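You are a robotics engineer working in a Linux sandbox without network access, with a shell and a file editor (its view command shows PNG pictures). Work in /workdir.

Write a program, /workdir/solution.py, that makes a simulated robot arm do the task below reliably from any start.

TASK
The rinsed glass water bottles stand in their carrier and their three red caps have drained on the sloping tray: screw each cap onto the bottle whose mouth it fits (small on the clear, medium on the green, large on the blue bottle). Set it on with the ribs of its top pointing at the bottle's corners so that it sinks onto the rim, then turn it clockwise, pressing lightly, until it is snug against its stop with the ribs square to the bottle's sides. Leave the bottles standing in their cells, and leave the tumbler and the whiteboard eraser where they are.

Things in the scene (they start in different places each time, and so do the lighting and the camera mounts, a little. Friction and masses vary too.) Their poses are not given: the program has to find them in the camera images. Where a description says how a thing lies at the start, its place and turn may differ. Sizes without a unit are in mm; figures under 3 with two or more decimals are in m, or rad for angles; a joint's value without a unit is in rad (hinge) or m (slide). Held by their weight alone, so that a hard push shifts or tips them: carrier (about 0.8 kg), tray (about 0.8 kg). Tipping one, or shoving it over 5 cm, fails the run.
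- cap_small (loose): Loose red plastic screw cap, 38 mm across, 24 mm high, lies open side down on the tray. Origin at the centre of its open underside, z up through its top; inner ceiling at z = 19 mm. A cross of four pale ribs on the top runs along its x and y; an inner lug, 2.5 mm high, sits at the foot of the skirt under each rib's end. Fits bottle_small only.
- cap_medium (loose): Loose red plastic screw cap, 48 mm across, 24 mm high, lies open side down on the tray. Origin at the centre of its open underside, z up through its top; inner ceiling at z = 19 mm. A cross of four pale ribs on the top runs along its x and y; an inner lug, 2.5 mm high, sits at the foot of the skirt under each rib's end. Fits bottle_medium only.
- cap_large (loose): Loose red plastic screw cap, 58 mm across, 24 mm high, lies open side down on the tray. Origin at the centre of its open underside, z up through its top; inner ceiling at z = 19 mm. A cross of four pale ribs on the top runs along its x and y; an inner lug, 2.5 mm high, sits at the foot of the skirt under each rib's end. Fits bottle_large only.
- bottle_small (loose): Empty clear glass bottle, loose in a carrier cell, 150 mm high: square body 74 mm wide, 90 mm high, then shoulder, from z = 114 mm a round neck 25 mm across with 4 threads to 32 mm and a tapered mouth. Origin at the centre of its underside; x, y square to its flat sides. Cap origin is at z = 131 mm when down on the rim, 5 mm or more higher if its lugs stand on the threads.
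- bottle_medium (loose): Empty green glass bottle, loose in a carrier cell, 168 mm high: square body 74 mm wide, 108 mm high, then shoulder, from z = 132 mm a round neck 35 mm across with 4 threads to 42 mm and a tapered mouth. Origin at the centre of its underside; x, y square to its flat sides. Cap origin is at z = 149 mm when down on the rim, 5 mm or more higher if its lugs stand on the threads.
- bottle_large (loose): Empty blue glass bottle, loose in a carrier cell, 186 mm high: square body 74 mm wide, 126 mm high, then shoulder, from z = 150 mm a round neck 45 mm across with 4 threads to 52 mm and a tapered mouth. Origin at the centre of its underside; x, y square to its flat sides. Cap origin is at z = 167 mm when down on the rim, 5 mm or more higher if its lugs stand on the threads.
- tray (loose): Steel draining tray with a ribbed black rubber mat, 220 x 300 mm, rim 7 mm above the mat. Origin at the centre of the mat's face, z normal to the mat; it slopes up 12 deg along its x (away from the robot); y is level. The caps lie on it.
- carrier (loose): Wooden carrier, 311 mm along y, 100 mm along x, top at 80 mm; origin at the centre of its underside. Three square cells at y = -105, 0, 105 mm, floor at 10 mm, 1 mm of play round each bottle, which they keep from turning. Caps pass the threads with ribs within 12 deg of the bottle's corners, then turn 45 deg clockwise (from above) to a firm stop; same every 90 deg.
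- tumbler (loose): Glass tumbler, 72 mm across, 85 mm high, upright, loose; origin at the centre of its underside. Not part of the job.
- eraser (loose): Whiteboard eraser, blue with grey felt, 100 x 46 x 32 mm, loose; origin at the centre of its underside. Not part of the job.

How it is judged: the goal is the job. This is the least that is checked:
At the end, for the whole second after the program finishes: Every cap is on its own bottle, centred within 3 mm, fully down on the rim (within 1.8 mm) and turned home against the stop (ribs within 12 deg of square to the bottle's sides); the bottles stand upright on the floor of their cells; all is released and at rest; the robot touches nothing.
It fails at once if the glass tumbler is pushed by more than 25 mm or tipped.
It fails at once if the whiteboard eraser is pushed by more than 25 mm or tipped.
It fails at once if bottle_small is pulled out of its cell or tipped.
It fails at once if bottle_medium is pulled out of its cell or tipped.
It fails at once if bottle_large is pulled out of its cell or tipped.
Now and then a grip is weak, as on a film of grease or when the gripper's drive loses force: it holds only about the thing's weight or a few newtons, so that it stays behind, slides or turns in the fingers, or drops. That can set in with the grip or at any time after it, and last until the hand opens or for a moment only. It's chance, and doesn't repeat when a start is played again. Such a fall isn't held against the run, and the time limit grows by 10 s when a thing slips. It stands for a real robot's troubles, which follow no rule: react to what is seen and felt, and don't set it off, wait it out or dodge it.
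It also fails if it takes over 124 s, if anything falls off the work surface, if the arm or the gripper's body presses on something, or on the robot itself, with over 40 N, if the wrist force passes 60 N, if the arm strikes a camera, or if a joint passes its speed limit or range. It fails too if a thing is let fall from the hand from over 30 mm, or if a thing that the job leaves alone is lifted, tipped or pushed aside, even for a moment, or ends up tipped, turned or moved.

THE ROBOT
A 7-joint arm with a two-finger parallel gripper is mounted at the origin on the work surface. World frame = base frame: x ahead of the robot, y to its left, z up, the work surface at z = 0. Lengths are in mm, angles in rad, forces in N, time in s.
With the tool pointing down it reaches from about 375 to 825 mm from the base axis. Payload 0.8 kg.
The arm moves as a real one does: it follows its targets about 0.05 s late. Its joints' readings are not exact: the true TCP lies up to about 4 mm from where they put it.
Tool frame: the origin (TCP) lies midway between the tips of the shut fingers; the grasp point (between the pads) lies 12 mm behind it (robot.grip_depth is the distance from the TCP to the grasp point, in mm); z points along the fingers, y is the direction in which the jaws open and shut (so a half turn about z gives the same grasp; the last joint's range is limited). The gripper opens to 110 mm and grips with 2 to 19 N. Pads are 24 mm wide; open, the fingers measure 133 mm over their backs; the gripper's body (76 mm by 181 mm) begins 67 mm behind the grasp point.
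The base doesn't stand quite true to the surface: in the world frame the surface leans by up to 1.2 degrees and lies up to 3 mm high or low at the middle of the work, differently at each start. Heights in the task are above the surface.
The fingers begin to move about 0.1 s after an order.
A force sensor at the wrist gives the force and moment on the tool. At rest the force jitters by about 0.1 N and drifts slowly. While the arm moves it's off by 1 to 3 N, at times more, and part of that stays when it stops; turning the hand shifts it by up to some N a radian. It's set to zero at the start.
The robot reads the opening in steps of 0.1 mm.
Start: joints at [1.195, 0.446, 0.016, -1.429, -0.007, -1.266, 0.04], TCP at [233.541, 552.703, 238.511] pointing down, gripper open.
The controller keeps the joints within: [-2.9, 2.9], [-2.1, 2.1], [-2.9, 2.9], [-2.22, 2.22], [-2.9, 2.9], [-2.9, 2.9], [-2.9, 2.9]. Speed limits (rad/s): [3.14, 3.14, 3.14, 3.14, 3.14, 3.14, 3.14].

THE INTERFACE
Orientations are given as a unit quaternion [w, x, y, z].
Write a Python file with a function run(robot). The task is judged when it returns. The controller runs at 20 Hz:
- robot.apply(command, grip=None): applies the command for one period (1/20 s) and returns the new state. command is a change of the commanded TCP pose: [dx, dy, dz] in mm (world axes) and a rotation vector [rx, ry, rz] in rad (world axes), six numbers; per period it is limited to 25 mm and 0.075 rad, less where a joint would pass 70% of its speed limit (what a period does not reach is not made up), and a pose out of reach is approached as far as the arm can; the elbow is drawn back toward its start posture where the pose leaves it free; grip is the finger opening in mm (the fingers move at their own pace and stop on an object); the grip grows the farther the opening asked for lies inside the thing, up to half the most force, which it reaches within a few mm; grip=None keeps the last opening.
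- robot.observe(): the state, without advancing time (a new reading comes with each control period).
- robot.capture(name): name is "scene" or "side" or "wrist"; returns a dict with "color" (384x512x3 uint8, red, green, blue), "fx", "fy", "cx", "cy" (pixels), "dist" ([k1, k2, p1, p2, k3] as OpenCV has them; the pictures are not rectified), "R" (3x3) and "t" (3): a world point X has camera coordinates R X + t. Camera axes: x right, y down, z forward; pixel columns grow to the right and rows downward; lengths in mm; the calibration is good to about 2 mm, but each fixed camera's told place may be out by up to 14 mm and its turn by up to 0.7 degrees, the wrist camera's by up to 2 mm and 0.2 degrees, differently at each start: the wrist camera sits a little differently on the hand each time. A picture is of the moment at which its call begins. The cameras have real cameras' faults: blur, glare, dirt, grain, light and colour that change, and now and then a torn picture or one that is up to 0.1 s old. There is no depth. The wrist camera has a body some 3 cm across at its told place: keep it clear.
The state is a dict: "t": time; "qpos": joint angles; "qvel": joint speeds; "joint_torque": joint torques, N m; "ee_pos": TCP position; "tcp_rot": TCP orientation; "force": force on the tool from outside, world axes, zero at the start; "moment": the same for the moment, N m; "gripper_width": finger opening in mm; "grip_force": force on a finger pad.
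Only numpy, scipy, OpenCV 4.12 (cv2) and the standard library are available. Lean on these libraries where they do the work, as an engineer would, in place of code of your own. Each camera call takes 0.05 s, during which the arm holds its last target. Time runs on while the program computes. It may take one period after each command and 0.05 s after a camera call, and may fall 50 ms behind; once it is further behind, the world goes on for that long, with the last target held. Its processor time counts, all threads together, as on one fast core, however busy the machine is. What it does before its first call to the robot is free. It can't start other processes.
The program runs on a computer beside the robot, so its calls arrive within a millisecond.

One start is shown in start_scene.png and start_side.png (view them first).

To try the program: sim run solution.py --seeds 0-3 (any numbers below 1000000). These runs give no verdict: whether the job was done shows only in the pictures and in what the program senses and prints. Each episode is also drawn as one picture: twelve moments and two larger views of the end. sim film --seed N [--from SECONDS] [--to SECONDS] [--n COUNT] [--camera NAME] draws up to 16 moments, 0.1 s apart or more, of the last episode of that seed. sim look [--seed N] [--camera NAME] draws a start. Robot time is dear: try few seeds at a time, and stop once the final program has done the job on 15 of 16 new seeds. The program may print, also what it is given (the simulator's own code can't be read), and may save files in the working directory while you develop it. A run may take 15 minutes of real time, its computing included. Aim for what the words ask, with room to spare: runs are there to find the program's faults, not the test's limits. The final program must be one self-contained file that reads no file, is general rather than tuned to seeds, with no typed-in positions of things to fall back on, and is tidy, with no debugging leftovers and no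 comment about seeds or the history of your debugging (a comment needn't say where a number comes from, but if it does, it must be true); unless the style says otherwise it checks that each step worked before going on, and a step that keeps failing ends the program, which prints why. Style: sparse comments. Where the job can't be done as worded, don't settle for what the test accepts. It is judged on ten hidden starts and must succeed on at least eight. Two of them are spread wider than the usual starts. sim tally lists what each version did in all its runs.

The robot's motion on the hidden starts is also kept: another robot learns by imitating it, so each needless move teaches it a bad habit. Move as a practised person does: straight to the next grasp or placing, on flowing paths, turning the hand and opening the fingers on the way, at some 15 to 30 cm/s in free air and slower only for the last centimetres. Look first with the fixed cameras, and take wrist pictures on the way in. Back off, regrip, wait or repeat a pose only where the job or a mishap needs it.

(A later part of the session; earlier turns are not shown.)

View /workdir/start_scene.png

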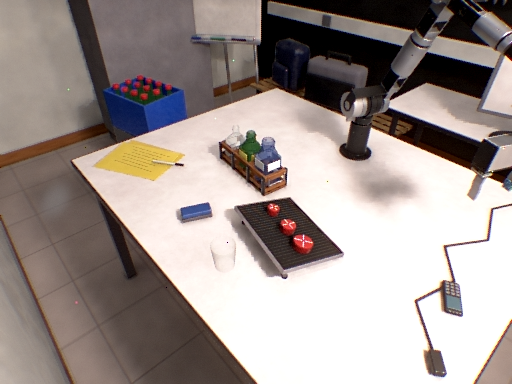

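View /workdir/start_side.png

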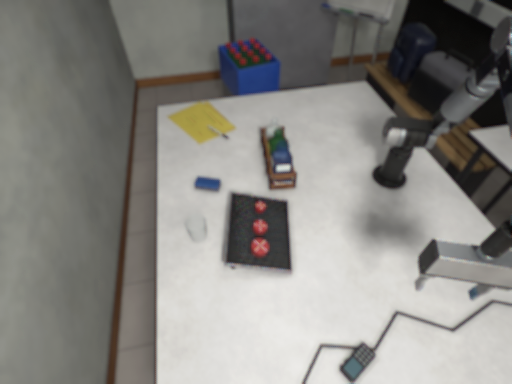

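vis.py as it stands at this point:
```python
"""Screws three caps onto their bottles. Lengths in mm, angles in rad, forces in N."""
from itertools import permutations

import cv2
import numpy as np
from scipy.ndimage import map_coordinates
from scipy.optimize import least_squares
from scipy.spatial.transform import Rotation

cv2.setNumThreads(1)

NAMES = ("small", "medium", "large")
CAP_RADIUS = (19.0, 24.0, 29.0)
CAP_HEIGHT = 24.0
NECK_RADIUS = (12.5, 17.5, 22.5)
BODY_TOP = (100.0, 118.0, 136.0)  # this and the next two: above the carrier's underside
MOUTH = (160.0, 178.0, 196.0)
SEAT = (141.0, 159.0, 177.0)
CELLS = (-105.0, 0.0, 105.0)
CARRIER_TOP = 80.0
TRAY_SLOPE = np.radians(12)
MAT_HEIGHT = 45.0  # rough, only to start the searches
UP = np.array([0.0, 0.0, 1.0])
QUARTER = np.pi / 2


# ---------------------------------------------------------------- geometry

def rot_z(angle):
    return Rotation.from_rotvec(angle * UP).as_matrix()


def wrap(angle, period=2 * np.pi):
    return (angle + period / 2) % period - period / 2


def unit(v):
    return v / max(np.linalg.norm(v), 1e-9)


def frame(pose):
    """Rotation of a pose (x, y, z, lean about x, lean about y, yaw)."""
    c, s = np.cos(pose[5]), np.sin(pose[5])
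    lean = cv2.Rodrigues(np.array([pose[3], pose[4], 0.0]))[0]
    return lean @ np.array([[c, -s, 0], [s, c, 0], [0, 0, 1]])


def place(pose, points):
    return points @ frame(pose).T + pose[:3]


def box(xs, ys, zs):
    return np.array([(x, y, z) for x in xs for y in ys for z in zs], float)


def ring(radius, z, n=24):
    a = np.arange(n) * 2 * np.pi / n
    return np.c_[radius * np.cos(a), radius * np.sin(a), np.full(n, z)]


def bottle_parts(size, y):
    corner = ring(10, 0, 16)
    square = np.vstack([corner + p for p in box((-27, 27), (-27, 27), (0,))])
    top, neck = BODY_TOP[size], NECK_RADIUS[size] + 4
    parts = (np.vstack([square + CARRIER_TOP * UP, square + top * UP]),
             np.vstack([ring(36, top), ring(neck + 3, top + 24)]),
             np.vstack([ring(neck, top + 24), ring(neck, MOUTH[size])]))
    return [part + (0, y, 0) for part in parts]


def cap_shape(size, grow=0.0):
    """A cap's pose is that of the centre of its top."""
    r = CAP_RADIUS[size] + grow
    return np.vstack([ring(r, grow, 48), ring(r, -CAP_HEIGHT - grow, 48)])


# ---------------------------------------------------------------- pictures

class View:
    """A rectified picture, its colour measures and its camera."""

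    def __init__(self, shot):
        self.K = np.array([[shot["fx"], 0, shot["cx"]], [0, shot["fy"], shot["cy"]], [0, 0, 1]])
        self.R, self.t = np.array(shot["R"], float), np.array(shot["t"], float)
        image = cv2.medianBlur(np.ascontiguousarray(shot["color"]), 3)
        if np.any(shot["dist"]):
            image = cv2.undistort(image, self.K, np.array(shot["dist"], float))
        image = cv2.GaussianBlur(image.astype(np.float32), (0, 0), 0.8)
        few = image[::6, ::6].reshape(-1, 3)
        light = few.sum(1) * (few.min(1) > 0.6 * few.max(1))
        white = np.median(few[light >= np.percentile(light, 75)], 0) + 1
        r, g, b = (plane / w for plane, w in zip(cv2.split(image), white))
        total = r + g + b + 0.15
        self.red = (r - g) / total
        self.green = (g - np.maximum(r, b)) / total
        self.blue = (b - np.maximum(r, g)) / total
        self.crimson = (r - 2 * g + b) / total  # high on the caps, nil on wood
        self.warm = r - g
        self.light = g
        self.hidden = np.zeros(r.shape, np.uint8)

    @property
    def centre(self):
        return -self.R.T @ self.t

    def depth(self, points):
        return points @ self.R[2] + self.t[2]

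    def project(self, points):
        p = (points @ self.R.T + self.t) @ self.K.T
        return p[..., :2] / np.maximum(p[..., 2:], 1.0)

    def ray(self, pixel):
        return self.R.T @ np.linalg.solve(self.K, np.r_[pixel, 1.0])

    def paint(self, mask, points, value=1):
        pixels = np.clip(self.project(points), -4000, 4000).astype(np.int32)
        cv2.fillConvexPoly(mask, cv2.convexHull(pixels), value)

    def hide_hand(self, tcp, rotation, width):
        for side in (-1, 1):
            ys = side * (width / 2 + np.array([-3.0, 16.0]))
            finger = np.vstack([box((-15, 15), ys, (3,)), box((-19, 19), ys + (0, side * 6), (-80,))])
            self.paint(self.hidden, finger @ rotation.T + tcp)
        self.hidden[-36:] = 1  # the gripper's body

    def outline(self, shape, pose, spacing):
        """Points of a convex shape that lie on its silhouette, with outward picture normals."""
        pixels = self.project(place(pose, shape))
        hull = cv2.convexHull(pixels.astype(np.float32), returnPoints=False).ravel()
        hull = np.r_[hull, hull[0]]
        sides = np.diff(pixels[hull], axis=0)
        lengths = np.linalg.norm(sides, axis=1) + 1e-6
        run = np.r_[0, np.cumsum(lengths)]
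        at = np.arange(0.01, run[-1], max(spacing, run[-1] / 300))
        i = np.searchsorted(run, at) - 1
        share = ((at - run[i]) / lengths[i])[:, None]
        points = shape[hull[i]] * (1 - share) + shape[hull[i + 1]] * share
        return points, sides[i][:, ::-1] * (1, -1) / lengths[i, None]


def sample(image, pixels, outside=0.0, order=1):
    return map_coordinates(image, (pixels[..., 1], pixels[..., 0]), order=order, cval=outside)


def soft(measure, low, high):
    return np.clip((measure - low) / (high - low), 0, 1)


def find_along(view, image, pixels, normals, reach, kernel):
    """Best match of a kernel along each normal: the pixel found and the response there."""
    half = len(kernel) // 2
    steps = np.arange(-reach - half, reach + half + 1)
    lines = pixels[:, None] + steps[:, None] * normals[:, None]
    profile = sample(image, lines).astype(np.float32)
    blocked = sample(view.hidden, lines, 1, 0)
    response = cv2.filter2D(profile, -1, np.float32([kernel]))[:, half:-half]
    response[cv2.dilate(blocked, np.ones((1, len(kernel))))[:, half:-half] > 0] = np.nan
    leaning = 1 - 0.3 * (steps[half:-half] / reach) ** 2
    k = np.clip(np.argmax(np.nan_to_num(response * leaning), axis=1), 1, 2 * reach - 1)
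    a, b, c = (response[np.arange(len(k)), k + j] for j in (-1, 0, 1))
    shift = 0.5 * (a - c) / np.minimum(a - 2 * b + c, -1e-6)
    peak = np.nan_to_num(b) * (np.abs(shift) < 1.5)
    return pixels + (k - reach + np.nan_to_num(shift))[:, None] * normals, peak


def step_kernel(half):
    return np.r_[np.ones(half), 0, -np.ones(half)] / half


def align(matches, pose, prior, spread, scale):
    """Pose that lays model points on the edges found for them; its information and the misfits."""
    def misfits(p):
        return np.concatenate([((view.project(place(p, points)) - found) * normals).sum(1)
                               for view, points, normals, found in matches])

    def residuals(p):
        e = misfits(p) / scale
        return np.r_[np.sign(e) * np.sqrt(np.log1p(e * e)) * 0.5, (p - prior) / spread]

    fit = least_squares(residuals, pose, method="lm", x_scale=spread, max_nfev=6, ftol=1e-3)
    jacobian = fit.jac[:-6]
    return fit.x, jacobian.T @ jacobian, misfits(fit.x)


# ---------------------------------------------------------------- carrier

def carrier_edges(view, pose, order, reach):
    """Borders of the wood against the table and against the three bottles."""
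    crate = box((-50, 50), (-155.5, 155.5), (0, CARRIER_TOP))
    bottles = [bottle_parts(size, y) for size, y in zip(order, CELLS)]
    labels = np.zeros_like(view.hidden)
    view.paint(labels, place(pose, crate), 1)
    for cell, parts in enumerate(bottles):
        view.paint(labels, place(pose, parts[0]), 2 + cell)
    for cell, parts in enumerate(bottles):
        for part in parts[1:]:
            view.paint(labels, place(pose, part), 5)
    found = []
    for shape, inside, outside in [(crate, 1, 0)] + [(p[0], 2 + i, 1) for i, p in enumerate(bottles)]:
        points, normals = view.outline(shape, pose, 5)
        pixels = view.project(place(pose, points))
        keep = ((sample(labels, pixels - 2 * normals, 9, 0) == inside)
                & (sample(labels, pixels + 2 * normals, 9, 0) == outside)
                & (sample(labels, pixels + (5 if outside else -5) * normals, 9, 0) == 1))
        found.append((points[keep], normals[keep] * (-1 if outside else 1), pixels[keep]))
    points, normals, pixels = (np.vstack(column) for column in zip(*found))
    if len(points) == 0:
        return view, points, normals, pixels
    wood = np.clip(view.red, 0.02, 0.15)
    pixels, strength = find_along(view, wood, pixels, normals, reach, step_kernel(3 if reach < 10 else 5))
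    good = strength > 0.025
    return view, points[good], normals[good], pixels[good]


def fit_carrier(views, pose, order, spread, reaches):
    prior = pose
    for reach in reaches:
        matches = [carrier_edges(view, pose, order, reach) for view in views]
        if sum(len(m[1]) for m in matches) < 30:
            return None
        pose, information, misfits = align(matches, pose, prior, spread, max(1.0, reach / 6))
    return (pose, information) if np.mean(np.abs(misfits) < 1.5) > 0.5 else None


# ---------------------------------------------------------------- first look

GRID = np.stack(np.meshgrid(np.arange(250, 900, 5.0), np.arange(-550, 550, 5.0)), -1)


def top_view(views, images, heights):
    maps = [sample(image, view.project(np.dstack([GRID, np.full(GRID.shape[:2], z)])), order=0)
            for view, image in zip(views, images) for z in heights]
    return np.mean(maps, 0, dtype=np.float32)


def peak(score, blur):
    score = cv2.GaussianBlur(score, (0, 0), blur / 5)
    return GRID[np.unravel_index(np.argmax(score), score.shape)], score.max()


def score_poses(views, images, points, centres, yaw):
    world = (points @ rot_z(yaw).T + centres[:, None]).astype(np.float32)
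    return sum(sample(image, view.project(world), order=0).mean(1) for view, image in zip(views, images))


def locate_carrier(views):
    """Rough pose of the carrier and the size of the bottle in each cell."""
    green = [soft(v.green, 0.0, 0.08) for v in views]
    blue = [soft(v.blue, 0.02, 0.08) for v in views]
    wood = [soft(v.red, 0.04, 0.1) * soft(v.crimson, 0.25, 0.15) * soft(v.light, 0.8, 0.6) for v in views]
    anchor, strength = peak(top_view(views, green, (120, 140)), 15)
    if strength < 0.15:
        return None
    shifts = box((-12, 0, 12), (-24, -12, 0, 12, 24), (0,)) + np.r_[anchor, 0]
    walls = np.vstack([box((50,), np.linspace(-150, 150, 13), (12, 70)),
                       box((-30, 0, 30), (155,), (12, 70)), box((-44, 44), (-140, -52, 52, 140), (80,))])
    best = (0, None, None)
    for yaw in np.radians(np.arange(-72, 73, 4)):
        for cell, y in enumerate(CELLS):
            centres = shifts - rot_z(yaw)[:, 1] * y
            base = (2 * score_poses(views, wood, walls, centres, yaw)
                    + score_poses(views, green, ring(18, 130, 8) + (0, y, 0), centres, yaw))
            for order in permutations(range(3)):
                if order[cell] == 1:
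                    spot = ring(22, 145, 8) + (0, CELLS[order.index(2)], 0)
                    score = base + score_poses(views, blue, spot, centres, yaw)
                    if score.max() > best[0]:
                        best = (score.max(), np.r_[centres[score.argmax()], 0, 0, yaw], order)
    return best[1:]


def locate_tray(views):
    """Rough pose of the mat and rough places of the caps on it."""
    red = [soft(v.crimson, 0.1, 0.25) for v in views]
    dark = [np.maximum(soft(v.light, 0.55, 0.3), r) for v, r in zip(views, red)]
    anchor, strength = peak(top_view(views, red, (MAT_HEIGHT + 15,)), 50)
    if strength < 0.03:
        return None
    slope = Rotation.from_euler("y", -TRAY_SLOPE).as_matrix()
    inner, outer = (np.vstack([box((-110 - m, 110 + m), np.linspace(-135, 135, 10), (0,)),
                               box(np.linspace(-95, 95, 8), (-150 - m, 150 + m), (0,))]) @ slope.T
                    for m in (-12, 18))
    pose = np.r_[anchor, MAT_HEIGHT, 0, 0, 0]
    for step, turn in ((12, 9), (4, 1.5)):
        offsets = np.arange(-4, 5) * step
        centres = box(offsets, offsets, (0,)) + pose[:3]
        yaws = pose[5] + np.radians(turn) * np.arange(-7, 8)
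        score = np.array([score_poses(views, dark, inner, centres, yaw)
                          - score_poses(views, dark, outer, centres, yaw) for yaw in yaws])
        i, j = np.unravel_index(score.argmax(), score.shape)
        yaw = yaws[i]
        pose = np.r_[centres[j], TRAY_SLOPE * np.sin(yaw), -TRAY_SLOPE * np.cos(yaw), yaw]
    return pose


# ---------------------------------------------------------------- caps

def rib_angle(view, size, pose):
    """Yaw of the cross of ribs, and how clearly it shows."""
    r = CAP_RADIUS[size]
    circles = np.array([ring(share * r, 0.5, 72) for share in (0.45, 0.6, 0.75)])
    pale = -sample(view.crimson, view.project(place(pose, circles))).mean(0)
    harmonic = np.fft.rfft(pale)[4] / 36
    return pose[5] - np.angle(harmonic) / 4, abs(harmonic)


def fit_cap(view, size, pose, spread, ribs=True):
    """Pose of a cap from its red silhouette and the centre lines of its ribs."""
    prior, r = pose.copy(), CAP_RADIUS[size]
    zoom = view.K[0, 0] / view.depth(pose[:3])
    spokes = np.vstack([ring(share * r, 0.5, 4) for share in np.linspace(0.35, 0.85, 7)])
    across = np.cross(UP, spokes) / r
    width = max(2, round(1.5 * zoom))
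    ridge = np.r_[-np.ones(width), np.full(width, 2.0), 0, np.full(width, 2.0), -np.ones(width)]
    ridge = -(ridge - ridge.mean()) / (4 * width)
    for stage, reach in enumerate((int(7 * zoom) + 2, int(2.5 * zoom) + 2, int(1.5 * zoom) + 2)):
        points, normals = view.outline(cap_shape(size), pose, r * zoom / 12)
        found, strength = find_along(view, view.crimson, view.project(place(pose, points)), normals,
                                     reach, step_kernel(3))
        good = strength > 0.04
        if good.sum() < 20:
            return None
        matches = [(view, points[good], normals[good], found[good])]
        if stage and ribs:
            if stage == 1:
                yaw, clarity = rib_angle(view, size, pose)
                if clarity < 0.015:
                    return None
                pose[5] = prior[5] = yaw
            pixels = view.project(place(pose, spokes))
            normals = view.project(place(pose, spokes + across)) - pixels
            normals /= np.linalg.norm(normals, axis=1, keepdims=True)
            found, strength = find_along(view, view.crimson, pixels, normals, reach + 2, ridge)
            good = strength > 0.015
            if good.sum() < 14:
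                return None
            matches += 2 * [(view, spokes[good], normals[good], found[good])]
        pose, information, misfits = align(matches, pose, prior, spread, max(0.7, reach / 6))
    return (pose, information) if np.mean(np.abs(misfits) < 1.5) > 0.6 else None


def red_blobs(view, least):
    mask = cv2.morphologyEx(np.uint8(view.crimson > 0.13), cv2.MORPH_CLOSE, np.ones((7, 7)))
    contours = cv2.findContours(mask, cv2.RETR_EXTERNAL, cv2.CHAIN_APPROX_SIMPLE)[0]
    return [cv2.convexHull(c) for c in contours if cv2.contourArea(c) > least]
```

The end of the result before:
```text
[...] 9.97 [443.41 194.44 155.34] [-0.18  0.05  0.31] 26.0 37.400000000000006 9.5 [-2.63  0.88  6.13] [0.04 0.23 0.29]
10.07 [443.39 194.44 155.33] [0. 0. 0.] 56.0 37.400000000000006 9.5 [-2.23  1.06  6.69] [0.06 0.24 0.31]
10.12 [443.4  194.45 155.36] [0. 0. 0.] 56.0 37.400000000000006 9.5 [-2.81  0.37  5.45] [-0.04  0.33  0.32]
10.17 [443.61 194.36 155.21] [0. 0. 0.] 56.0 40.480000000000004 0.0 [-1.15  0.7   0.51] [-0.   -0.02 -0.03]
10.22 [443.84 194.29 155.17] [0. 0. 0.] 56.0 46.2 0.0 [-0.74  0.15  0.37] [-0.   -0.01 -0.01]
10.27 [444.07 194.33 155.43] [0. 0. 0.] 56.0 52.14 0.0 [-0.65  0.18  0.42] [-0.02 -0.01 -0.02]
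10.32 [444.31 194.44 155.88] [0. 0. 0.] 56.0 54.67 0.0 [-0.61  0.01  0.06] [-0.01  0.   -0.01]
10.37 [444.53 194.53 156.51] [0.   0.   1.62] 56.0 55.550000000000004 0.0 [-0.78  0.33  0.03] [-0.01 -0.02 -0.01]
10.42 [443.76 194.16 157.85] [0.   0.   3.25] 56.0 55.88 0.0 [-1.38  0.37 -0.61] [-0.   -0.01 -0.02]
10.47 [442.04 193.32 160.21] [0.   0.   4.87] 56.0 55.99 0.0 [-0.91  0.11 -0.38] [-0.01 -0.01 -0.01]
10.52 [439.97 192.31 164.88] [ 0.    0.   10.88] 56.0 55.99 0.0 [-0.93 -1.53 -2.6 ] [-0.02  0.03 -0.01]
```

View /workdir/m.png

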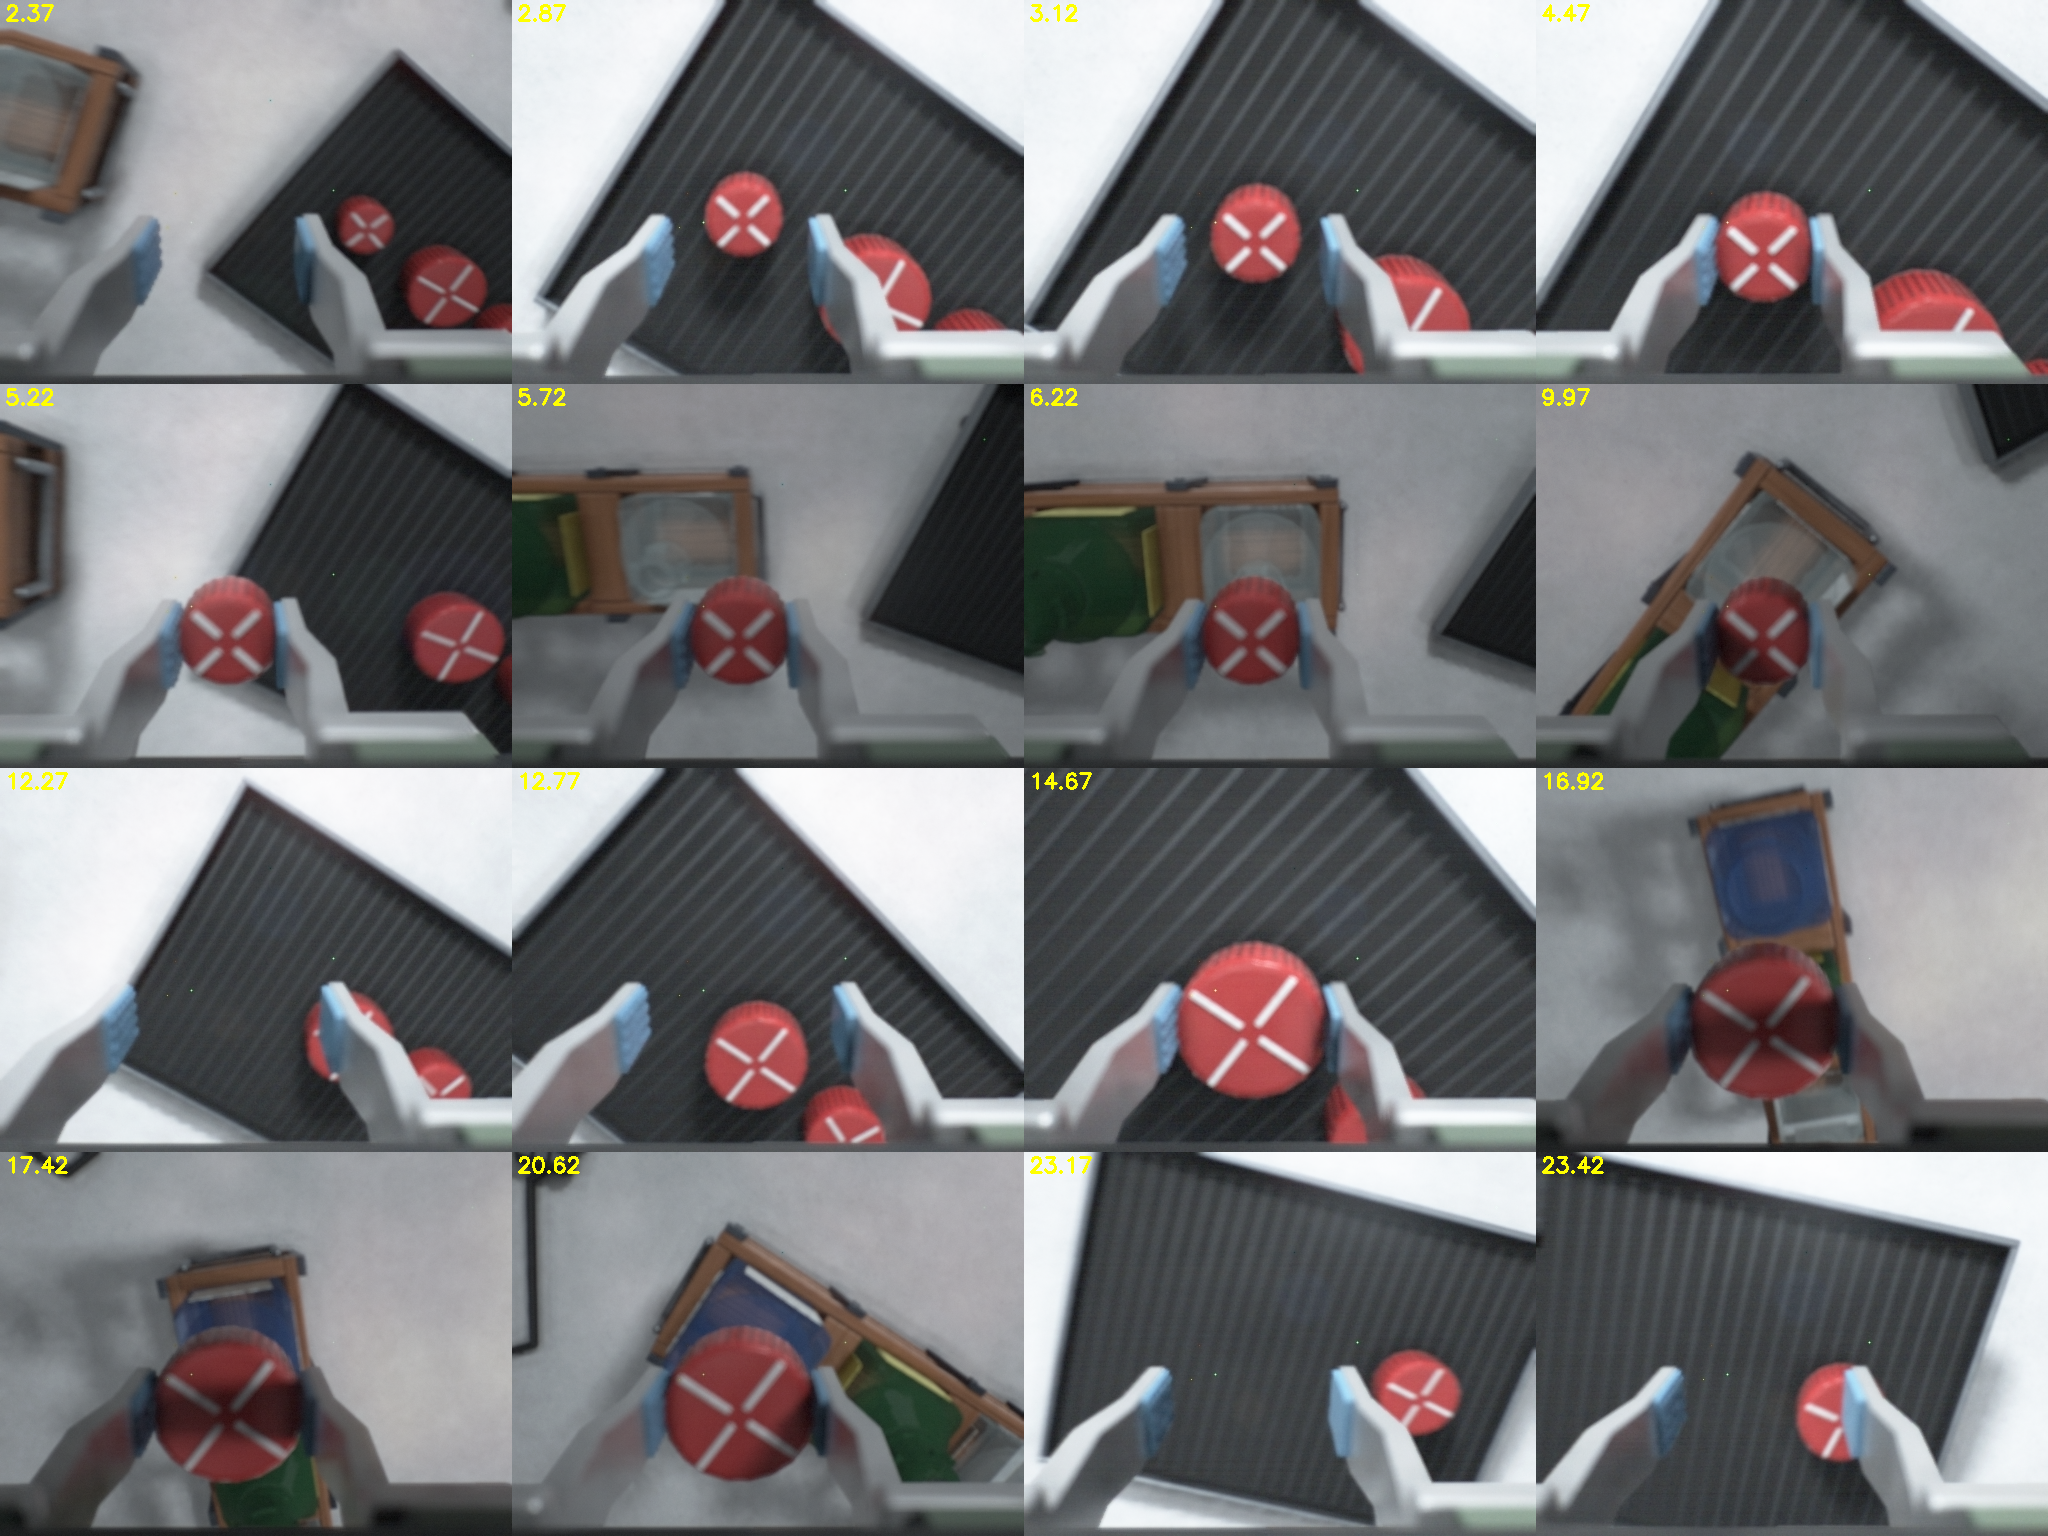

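```bash
cd /workdir; cat > t3.py <<'E'
import pickle
from vis import *
np.set_printoptions(precision=1,suppress=True,linewidth=170)
steps,pics=pickle.load(open('d/s1.pkl','rb'))
ims=[]
for t in (4.47,5.72,14.67,17.42):
    n,st,c=min(pics,key=lambda p:abs(p[1]['t']-t))
    im=c['color'][160:345,140:325];v=View(c)
    f=lambda a:cv2.cvtColor((a[160:345,140:325].clip(0,1)*255).astype(np.uint8),cv2.COLOR_GRAY2BGR)
    ims.append(np.vstack([im[:,:,::-1],f(v.crimson*2),f(v.warm*1.5)]))
    print(c['color'][255,165:200].T)
cv2.imwrite('m.png',cv2.resize(np.hstack(ims),None,fx=2.6,fy=2.6,interpolation=cv2.INTER_CUBIC))
E
python3 t3.py
```

View /workdir/m.png

```text
[[107 110 109 108 106 105 105 107 106 104 102 104  99  97 103 108 114 120 126 131 134 140 140 144 148 150 155 156 160 165 165 167 169 172 171]
 [140 141 140 137 133 130 130 132 130 128 123 118 103  87  79  68  61  54  52  53  53  58  57  59  62  62  66  67  69  74  72  74  75  77  75]
 [170 171 169 166 162 159 158 159 157 154 148 141 124 106  95  81  71  64  60  59  58  62  60  62  65  65  69  70  72  76  75  77  78  80  78]]
[[55 55 52 51 49 47 43 39 39 36 39 44 44 48 54 60 63 65 72 72 76 78 80 80 82 84 86 81 89 89 92 94 91 93 97]
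 [74 73 70 66 63 59 52 47 45 40 40 42 37 35 35 34 30 28 31 28 31 33 35 34 36 37 39 32 40 39 42 44 40 41 44]
 [89 89 85 81 77 73 67 60 57 51 50 51 45 42 41 39 35 33 35 32 34 35 36 35 37 38 40 34 42 41 43 45 41 43 46]]
[[168 170 171 174 175 177 180 183 184 186 186 189 186 187 190 188 187 190 190 190 188 190 189 187 187 184 187 185 186 183 178 175 171 165 163]
 [ 77  78  78  79  80  81  82  83  83  84  83  85  81  82  84  83  82  85  86  86  84  86  84  83  83  80  83  82  83  82  79  79  79  79  84]
 [ 77  77  77  78  78  79  80  82  82  83  83  86  83  84  86  84  84  86  87  88  86  88  86  84  85  82  85  84  85  84  82  82  82  82  87]]
[[48 44 47 51 52 53 57 54 58 58 54 55 57 59 57 55 57 53 54 54 57 57 52 58 54 55 58 54 52 55 53 55 52 53 55]
 [24 19 21 25 26 26 28 26 28 27 25 26 27 29 28 27 28 25 26 26 28 28 24 29 26 27 29 26 25 29 28 30 28 30 33]
 [26 20 22 25 26 27 29 27 30 30 27 28 29 31 30 29 30 28 28 29 30 30 26 30 27 28 29 27 26 30 29 31 29 31 35]]
```

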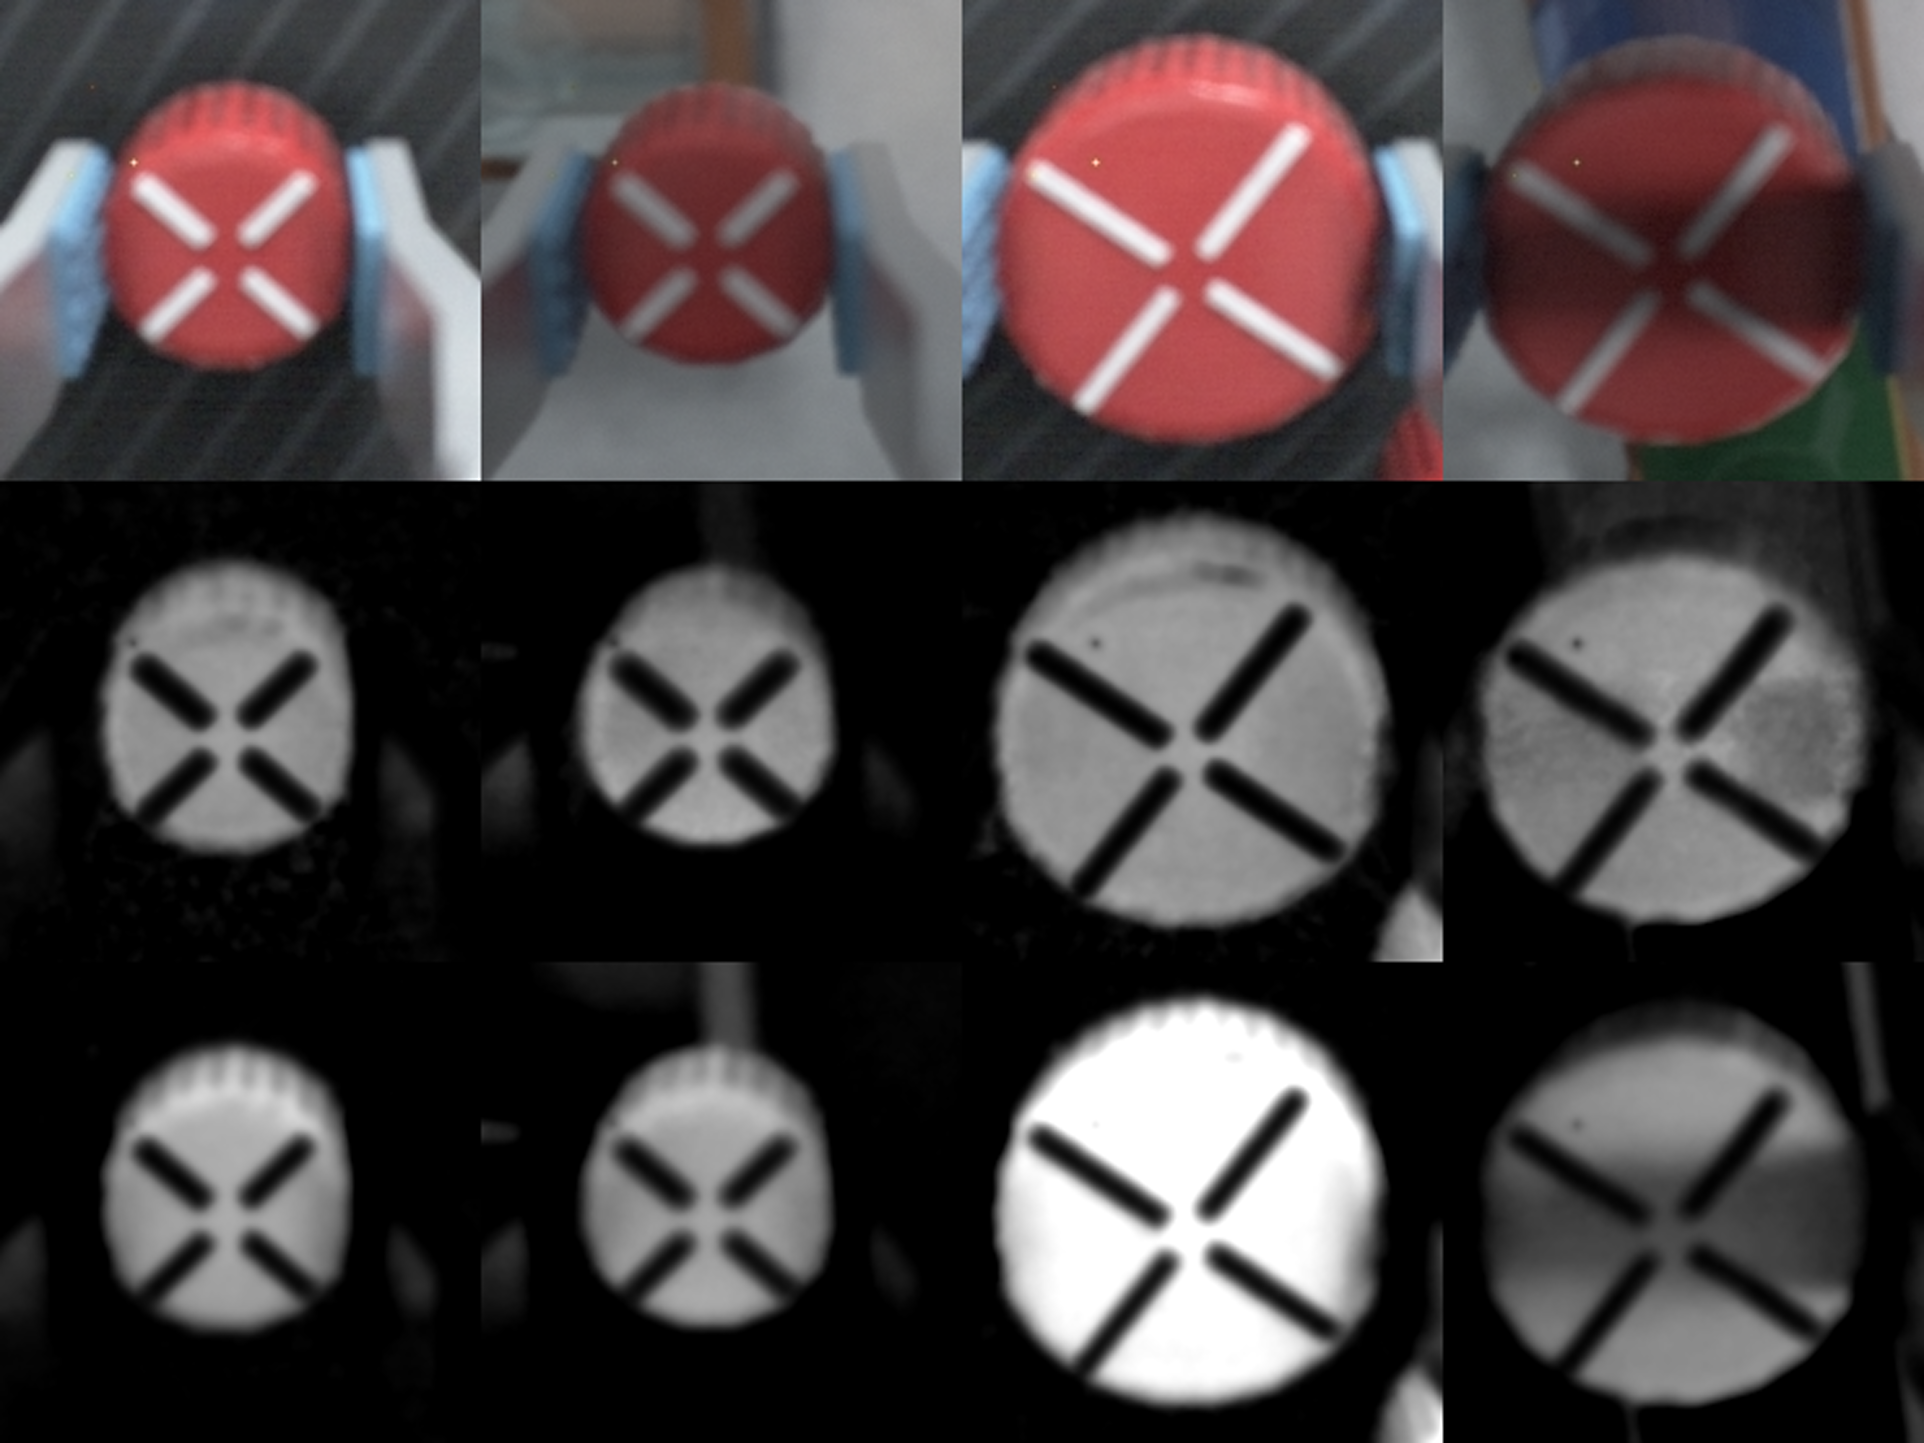

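```bash
cd /workdir; python3 - <<'E'
s=open('vis.py').read()
a=s.index('def fit_cap(');b=s.index('def red_blobs')
s=s[:a]+'''def cap_rim(view, size, pose, image, reach, count):
    zoom = view.K[0, 0] / view.depth(pose[:3])
    points, normals = view.outline(cap_shape(size), pose, 2 * np.pi * CAP_RADIUS[size] * zoom / count)
    found, strength = find_along(view, image, view.project(place(pose, points)), normals,
                                 int(reach * zoom) + 2, step_kernel(3))
    good = strength > max(0.02, 0.3 * np.percentile(strength, 80))
    return view, points[good], normals[good], found[good]


def cap_marks(view, pose, points, directions, reach, kernel):
    pixels = view.project(place(pose, points))
    normals = view.project(place(pose, points + directions)) - pixels
    normals /= np.linalg.norm(normals, axis=1, keepdims=True)
    found, strength = find_along(view, view.crimson, pixels, normals, reach, kernel)
    good = strength > max(0.01, 0.3 * np.percentile(strength, 80))
    return view, points[good], normals[good], found[good]


def fit_cap(view, size, pose, spread):
    """Pose of an upright cap: its red silhouette first, then the centre lines and ends of its ribs."""
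    prior, r = pose.copy(), CAP_RADIUS[size]
    zoom = view.K[0, 0] / view.depth(pose[:3])
    rim = cap_rim(view, size, pose, view.crimson, 7, 60)
    if len(rim[1]) < 15:
        return None
    pose = align([rim], pose, prior, spread, 1.2 * zoom)[0]
    pose[5] = prior[5] = rib_angle(view, size, pose)
    out = ring(1, 0, 4)
    inner, outer = RIB_INNER, r - RIB_MARGIN
    spokes = np.vstack([out * radius for radius in np.linspace(inner + 2.5, outer - 2.5, 6)]) + RIB_TOP * UP
    ends = np.vstack([out * inner, out * outer]) + RIB_TOP * UP
    width = max(2, round(1.4 * zoom))
    ridge = np.r_[np.ones(width), -np.ones(width), 0, -np.ones(width), np.ones(width)] / (2 * width)
    for reach in (3.0, 1.5, 1.0):
        lines = cap_marks(view, pose, spokes, np.cross(UP, spokes) / r, int(reach * zoom) + 3, ridge)
        if len(lines[1]) < 14:
            return None
        matches = [lines, lines, cap_rim(view, size, pose, view.warm, reach, 36 if reach > 1 else 12)]
        if reach < 3:
            matches += 4 * [cap_marks(view, pose, ends, np.vstack([out, -out]), int(reach * zoom) + 1, step_kernel(2))]
        pose, information, misfits = align(matches, pose, prior, spread, max(0.7, reach * zoom / 4))
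    return (pose, information) if np.mean(np.abs(misfits) < 1.5) > 0.7 else None


'''+s[b:]
s=s.replace('''    """Yaw of the cross of ribs, and how clearly it shows."""
''','').replace('''    harmonic = np.fft.rfft(pale)[4] / 36
    return pose[5] - np.angle(harmonic) / 4, abs(harmonic)''','''    return pose[5] - np.angle(np.fft.rfft(pale)[4]) / 4''')
s=s.replace("CAP_HEIGHT = 24.0\n","CAP_HEIGHT = 24.0\nRIB_INNER, RIB_MARGIN, RIB_TOP = 3.0, 2.0, 0.5\n")
s=s.replace("return np.vstack([ring(r, grow, 48), ring(r, -CAP_HEIGHT - grow, 48)])","return np.vstack([ring(r - 1, grow, 48), ring(r, grow - 1.5, 48), ring(r, -CAP_HEIGHT - grow, 48)])")
open('vis.py','w').write(s)
E
cat > t4.py <<'E'
import pickle,time
from vis import *
import vis
np.set_printoptions(precision=2,suppress=True,linewidth=170)
def rotm(s): return Rotation.from_quat(s['tcp_rot'],scalar_first=True).as_matrix()
D=lambda p:np.r_[p[:3],np.degrees(p[3:])]
steps,pics=pickle.load(open('d/s1.pkl','rb'))
for sz,t0,t1,tg,p0 in ((0,2.1,6.3,4.4,[473.8,-47.1,66.5]),(2,12.5,17.5,14.6,[458.4,-128.7,66.2])):
  for n,s,c in pics:
    if t0<s['t']<t1:
        v=View(c);R=rotm(s);v.hide_hand(s['ee_pos'],R,s['gripper_width'])
        pose=np.r_[p0,np.radians([-2.5,-11.7,0])]
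        if s['t']>tg:
            l=np.cross(UP,-R[:,2]);pose=np.r_[s['ee_pos']+R@[-1,-1,-17],l[:2],0]
        t=time.process_time()
        f=fit_cap(v,sz,pose,np.array([15,15,10,.02,.02,1]));t=time.process_time()-t
        if not f: print(s['t'],None);continue
        p=f[0];out=ring(1,0,4);ends=np.vstack([out*3,out*(CAP_RADIUS[sz]-2)])+.5*UP
        m=cap_marks(v,p,ends,np.vstack([out,-out]),4,step_kernel(2));zoom=v.K[0,0]/v.depth(p[:3])
        e=((m[3]-v.project(place(p,m[1])))*m[2]).sum(1)/zoom
        m=cap_rim(v,sz,p,v.warm,1.5,60);e2=((m[3]-v.project(place(p,m[1])))*m[2]).sum(1)/zoom
        print('%.2f %.0f'%(s['t'],v.depth(p[:3])),D(p) if s['t']<tg+.2 else '',R.T@(p[:3]-s['ee_pos']),e,'%.2f %.3f'%(np.median(e2),t))
E
python3 t4.py
```

```text
2.12 316 [472.75 -45.02  65.28  -2.46 -11.49 -21.42] [-72.88 151.35 137.99] [ 0.54 -0.09  0.22 -0.16  0.08 -1.9  -0.26] -0.18 0.041
2.3667 None
2.62 246 [473.48 -45.9   66.38  -2.8  -11.55 -21.12] [-14.89  29.11  73.27] [ 0.68 -0.1  -1.19 -1.98  0.07 -0.63] -0.90 0.041
2.87 190 [473.94 -46.74  68.28  -2.6  -11.   -21.12] [-2.03 -1.67 26.28] [ 0.16 -0.    0.11  0.15 -0.3  -0.27] -0.45 0.037
3.12 166 [473.57 -47.37  64.66  -2.49 -11.27 -20.6 ] [-2.24 -0.43  1.96] [ 0.28  0.08  0.02  0.05 -0.78 -0.85] -0.24 0.037
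4.47 149 [473.16 -46.64  62.8   -2.86 -10.77 -20.72] [ -0.94  -0.95 -15.19] [ 0.14  0.15  0.15  0.12 -0.75] -0.20 0.043
4.72 150  [ -1.07  -0.99 -14.84] [ 0.11  0.12  0.11  0.09 -0.79] -0.13 0.036
4.97 150  [ -1.33  -1.   -14.36] [ 0.03 -0.02 -0.01  0.01 -0.91] -0.14 0.035
5.22 151  [ -1.68  -1.01 -13.74] [ 0.02  0.08 -0.09 -0.06 -1.02] -0.21 0.041
5.47 152  [ -2.41  -1.17 -12.32] [ 0.06  0.07 -0.03  0.   -1.27] -0.09 0.033
5.72 151  [ -1.86  -1.05 -13.27] [-0.06  0.01 -0.01 -0.08 -1.05] -0.10 0.036
5.97 151  [ -1.67  -1.03 -13.64] [-0.12  0.02 -0.02 -0.09 -0.94] -0.06 0.030
6.22 151  [ -1.89  -1.04 -13.18] [-0.04  0.07  0.02 -0.03 -1.2 ] -0.07 0.031
12.52 253 [ 456.41 -128.07   64.05   -3.    -11.38   -3.26] [-67.45  34.49  71.48] [ 0.19  0.   -0.03  0.05 -0.34] -0.25 0.039
12.77 225 [ 456.37 -128.46   64.53   -2.73  -11.5    -2.99] [-56.81   3.54  48.26] [ 0.07  0.06 -0.05 -0.   -1.41 -0.11] -0.09 0.036
13.02 187 [ 458.4  -128.62   66.76   -2.54  -11.22   -2.4 ] [-34.65  -2.01  14.8 ] [ 0.05  0.1   0.02  0.2  -0.44 -0.03] -0.46 0.043
13.27 162 [ 458.27 -128.99   65.08   -2.42  -11.68   -2.49] [-13.75  -0.42  -5.22] [ 0.01  0.26 -0.01  0.12 -0.34 -0.09] -0.36 0.048
14.67 146 [ 456.74 -128.44   65.65   -2.53  -10.81   -2.45] [ -1.64  -0.83 -18.59] [-0.03  0.29  0.04  0.17 -0.24 -0.05] -0.59 0.045
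14.92 148  [ -2.54  -0.97 -16.91] [ 0.02  0.3   0.05  0.15 -0.59] -0.13 0.034
15.17 147  [ -2.13  -0.88 -17.74] [-0.19  0.23 -0.15  0.07 -0.52] -0.29 0.041
15.42 147  [ -2.29  -0.89 -17.42] [-0.11  0.19 -0.15  0.07 -0.68] -0.24 0.038
15.67 149  [ -3.03  -0.97 -16.04] [-0.07  0.15 -0.18  0.05 -1.12] -0.11 0.035
15.92 150  [ -3.7   -1.01 -14.73] [-0.18  0.24 -0.25  0.03 -1.  ] -0.06 0.034
16.17 149  [ -3.04  -0.82 -16.01] [-0.31  0.15 -0.1   0.06 -0.71] -0.14 0.037
16.42 149  [ -3.2   -0.88 -15.77] [ 0.03 -0.28  0.09  0.04 -0.8 ] -0.04 0.036
16.67 146  [ -1.64  -0.65 -18.61] [-0.07 -0.44  0.06 -0.13 -0.13] -0.32 0.044
16.92 146  [ -1.42  -0.67 -19.09] [-0.08 -0.35 -0.01 -0.06 -0.05] -0.11 0.046
17.17 146  [ -6.18  -0.31 -20.36] [-0.04 -0.31  0.14  0.15 -0.15] -0.25 0.039
17.42 147  [ -1.94  -0.69 -18.12] [ 0.04 -0.14  0.05  0.11 -0.21] -0.27 0.047
```

```bash
cd /workdir; cat >> t4.py <<'E'
        if abs(s['t']-2.87)<.05 or abs(s['t']-13.27)<.05 or abs(s['t']-5.72)<.05:
            rr=np.arange(CAP_RADIUS[sz]-6,CAP_RADIUS[sz]+1,.5);print(rr)
            for o in out: print(sample(v.warm,v.project(place(p,rr[:,None]*o+.5*UP))),'\n   ',sample(v.light,v.project(place(p,rr[:,None]*o+.5*UP))))
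E
python3 t4.py | grep -v '^[0-9]'
```

```text
[13.  13.5 14.  14.5 15.  15.5 16.  16.5 17.  17.5 18.  18.5 19.  19.5]
[0.06 0.06 0.06 0.08 0.1  0.14 0.18 0.24 0.3  0.36 0.4  0.42 0.41 0.38] 
    [0.87 0.88 0.88 0.88 0.87 0.83 0.79 0.72 0.63 0.54 0.46 0.41 0.38 0.37]
[0.04 0.05 0.05 0.06 0.09 0.12 0.16 0.22 0.28 0.33 0.36 0.36 0.33 0.27] 
    [0.89 0.9  0.9  0.9  0.88 0.85 0.79 0.71 0.61 0.51 0.41 0.35 0.32 0.29]
[0.06 0.05 0.05 0.05 0.05 0.06 0.07 0.07 0.08 0.08 0.07 0.06 0.04 0.03] 
    [0.83 0.84 0.84 0.83 0.81 0.77 0.71 0.63 0.53 0.42 0.32 0.24 0.19 0.18]
[0.05 0.05 0.05 0.05 0.06 0.07 0.08 0.09 0.09 0.09 0.07 0.06 0.04 0.02] 
    [0.9  0.91 0.91 0.9  0.87 0.83 0.77 0.67 0.56 0.43 0.31 0.22 0.17 0.16]
[13.  13.5 14.  14.5 15.  15.5 16.  16.5 17.  17.5 18.  18.5 19.  19.5]
[0.04 0.04 0.04 0.05 0.05 0.07 0.1  0.14 0.18 0.24 0.29 0.34 0.36 0.36] 
    [0.85 0.85 0.85 0.86 0.86 0.84 0.81 0.76 0.7  0.62 0.53 0.44 0.39 0.38]
[0.03 0.03 0.03 0.03 0.04 0.05 0.08 0.12 0.16 0.21 0.26 0.3  0.32 0.32] 
    [0.89 0.89 0.89 0.89 0.89 0.88 0.85 0.8  0.73 0.64 0.55 0.46 0.38 0.34]
[ 0.03  0.03  0.04  0.04  0.04  0.04  0.04  0.05  0.04  0.04  0.03  0.01  0.   -0.01] 
    [0.86 0.85 0.85 0.83 0.82 0.79 0.75 0.72 0.69 0.66 0.62 0.61 0.62 0.63]
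[ 0.04  0.04  0.04  0.04  0.04  0.04  0.05  0.05  0.06  0.05  0.04  0.02 -0.   -0.01] 
    [0.83 0.82 0.81 0.8  0.78 0.74 0.71 0.67 0.63 0.61 0.63 0.73 0.85 0.92]
[23.  23.5 24.  24.5 25.  25.5 26.  26.5 27.  27.5 28.  28.5 29.  29.5]
[0.06 0.06 0.06 0.07 0.1  0.13 0.19 0.28 0.38 0.48 0.56 0.6  0.61 0.59] 
    [1.14 1.15 1.16 1.17 1.16 1.14 1.08 0.99 0.86 0.72 0.61 0.55 0.53 0.52]
[0.05 0.06 0.06 0.07 0.1  0.13 0.19 0.26 0.33 0.39 0.4  0.38 0.32 0.23] 
    [1.14 1.13 1.13 1.12 1.1  1.05 0.97 0.84 0.71 0.57 0.47 0.41 0.37 0.32]
[0.05 0.05 0.05 0.05 0.05 0.05 0.05 0.05 0.05 0.05 0.05 0.04 0.03 0.02] 
    [1.08 1.08 1.08 1.08 1.06 1.02 0.96 0.87 0.74 0.59 0.42 0.27 0.19 0.16]
[0.05 0.05 0.05 0.05 0.06 0.07 0.08 0.09 0.1  0.1  0.08 0.06 0.03 0.01] 
    [1.1  1.1  1.09 1.08 1.05 1.   0.92 0.82 0.68 0.53 0.37 0.26 0.21 0.2 ]
```

```bash
cd /workdir; python3 - <<'E'
s=open('vis.py').read()
s=s.replace("def cap_marks(view, pose,","def cap_marks(view, image, pose,").replace("find_along(view, view.crimson, pixels, normals, reach, kernel)","find_along(view, image, pixels, normals, reach, kernel)")
s=s.replace("cap_marks(view, pose, spokes","cap_marks(view, view.crimson, pose, spokes")
s=s.replace("cap_marks(view, pose, ends, np.vstack([out, -out]), int(reach * zoom) + 1,","cap_marks(view, view.light, pose, ends, np.vstack([-out, out]), int(reach * zoom) + 2,")
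open('vis.py','w').write(s)
s=open('t4.py').read()
s=s[:s.index("        if abs(s['t']-2.87")].replace("cap_marks(v,p,ends,np.vstack([out,-out])","cap_marks(v,v.light,p,ends,np.vstack([-out,out])")
open('t4.py','w').write(s)
E
python3 t4.py
```

```text
2.12 308 [472.61 -40.11  72.33  -2.69 -11.45 -21.41] [-69.38 147.89 130.95] [-0.91 -0.39 -0.71 -0.33  0.43  0.58  0.3   0.05] -0.58 0.055
2.3667 None
2.62 243 [473.74 -45.11  68.71  -2.53 -11.52 -20.67] [-13.93  28.77  71.01] [-1.   -0.18  1.13  1.2   0.09 -0.2   0.66] -1.18 0.051
2.87 188 [474.09 -46.54  69.58  -2.68 -10.93 -21.12] [-1.59 -1.62 25.04] [-0.8  -0.49 -0.62 -0.57  0.08  0.04  0.09  0.08] -0.59 0.047
3.12 162 [474.41 -46.68  68.71  -2.57 -11.16 -20.63] [-0.53 -0.22 -1.86] [-0.66 -0.44 -0.31 -0.43  0.12  0.13  0.02 -0.08] -0.66 0.048
4.47 145 [474.29 -45.89  67.08  -2.75 -10.83 -20.72] [  1.07  -0.68 -19.19] [-0.5  -0.42 -0.4  -0.46  0.02  0.07 -0.06] -0.68 0.046
4.72 145  [  1.02  -0.7  -19.03] [-0.47 -0.41 -0.35 -0.44  0.02  0.06 -0.04] -0.72 0.047
4.97 145  [  1.08  -0.67 -19.16] [-0.53 -0.38 -0.2  -0.46  0.15  0.29 -0.12] -0.78 0.049
5.22 147  [  0.23  -0.69 -17.61] [-0.31 -0.57 -0.14 -0.23  0.37 -1.37  0.06] -0.63 0.041
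5.47 154  [ -3.07  -1.28 -11.  ] [-0.55 -0.59 -0.33 -0.62  1.34 -0.93 -0.51] 0.04 0.039
5.72 152  [ -2.25  -1.09 -12.46] [-0.58 -0.55 -0.3  -0.44  0.98 -0.79 -0.58] 0.02 0.038
5.97 151  [ -1.66  -1.02 -13.63] [-0.46 -0.45 -0.31 -0.48  0.79 -0.83 -0.15] -0.05 0.034
6.22 152  [ -2.28  -1.08 -12.36] [-0.39 -0.53 -0.35 -0.48  1.05 -0.82 -0.54] 0.00 0.040
12.52 253 [ 456.39 -127.94   64.44   -2.84  -11.16   -3.55] [-67.34  34.42  71.08] [-0.9  -0.68 -0.3  -0.59  0.07  0.87] -0.29 0.042
12.77 223 [ 456.85 -127.92   66.25   -2.55  -11.1    -3.09] [-55.86   3.61  46.66] [-0.7  -0.7  -0.38 -0.5   0.84 -0.15  0.69  0.18] -0.28 0.045
13.02 187 [ 458.41 -128.57   66.94   -2.34  -10.8    -2.51] [-34.58  -2.02  14.62] [-0.63 -0.66 -0.35 -0.64  0.1  -0.06  0.3   0.01] -0.47 0.047
13.27 162 [ 458.3  -128.96   65.4    -2.33  -11.27   -2.53] [-13.66  -0.39  -5.53] [-0.63 -0.78 -0.33 -0.6   0.02 -0.1   0.34  0.22] -0.46 0.050
14.67 146 [ 456.71 -128.46   65.55   -2.33  -10.53   -2.52] [ -1.7   -0.85 -18.49] [-0.42 -0.66 -0.4  -0.56  0.05  0.09 -0.01] -0.58 0.050
14.92 146  [ -1.76  -0.86 -18.43] [-0.44 -0.63 -0.39 -0.58  0.06  0.23 -0.  ] -0.46 0.049
15.17 146  [ -1.52  -0.8  -18.92] [-0.38 -0.66 -0.21 -0.53  0.07  0.12  1.13] -0.49 0.049
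15.42 146  [ -1.53  -0.77 -18.89] [-0.22 -0.55 -0.13 -0.51  0.19  1.52] -0.48 0.044
15.67 146  [ -1.83  -0.78 -18.36] [-0.3  -0.58 -0.03 -0.43  0.34  1.4 ] -0.54 0.043
15.92 148  [ -2.42  -0.79 -17.23] [-0.17 -0.62 -0.06 -0.51  0.36] -0.47 0.043
16.17 147  [ -2.    -0.66 -17.98] [-0.19 -0.59 -0.07 -0.32  0.26 -0.01] -0.51 0.044
16.42 147  [ -2.08  -0.7  -17.77] [-0.25 -0.44 -0.39  0.26] -0.44 0.047
16.67 145  [ -1.34  -0.59 -19.3 ] [-0.49 -0.51 -0.37  1.1  -0.02] -0.43 0.040
16.92 145  [ -1.26  -0.63 -19.46] [-0.57 -0.46 -0.48 -0.33  0.71 -0.06] -0.12 0.040
17.17 146  [ -6.15  -0.25 -20.48] [-0.37 -0.83 -0.78 -0.59  0.74  0.  ] -0.28 0.041
17.42 146  [ -1.72  -0.66 -18.54] [-1.13 -0.61 -0.46 -0.59  0.64 -0.02  0.04] -0.34 0.044
```

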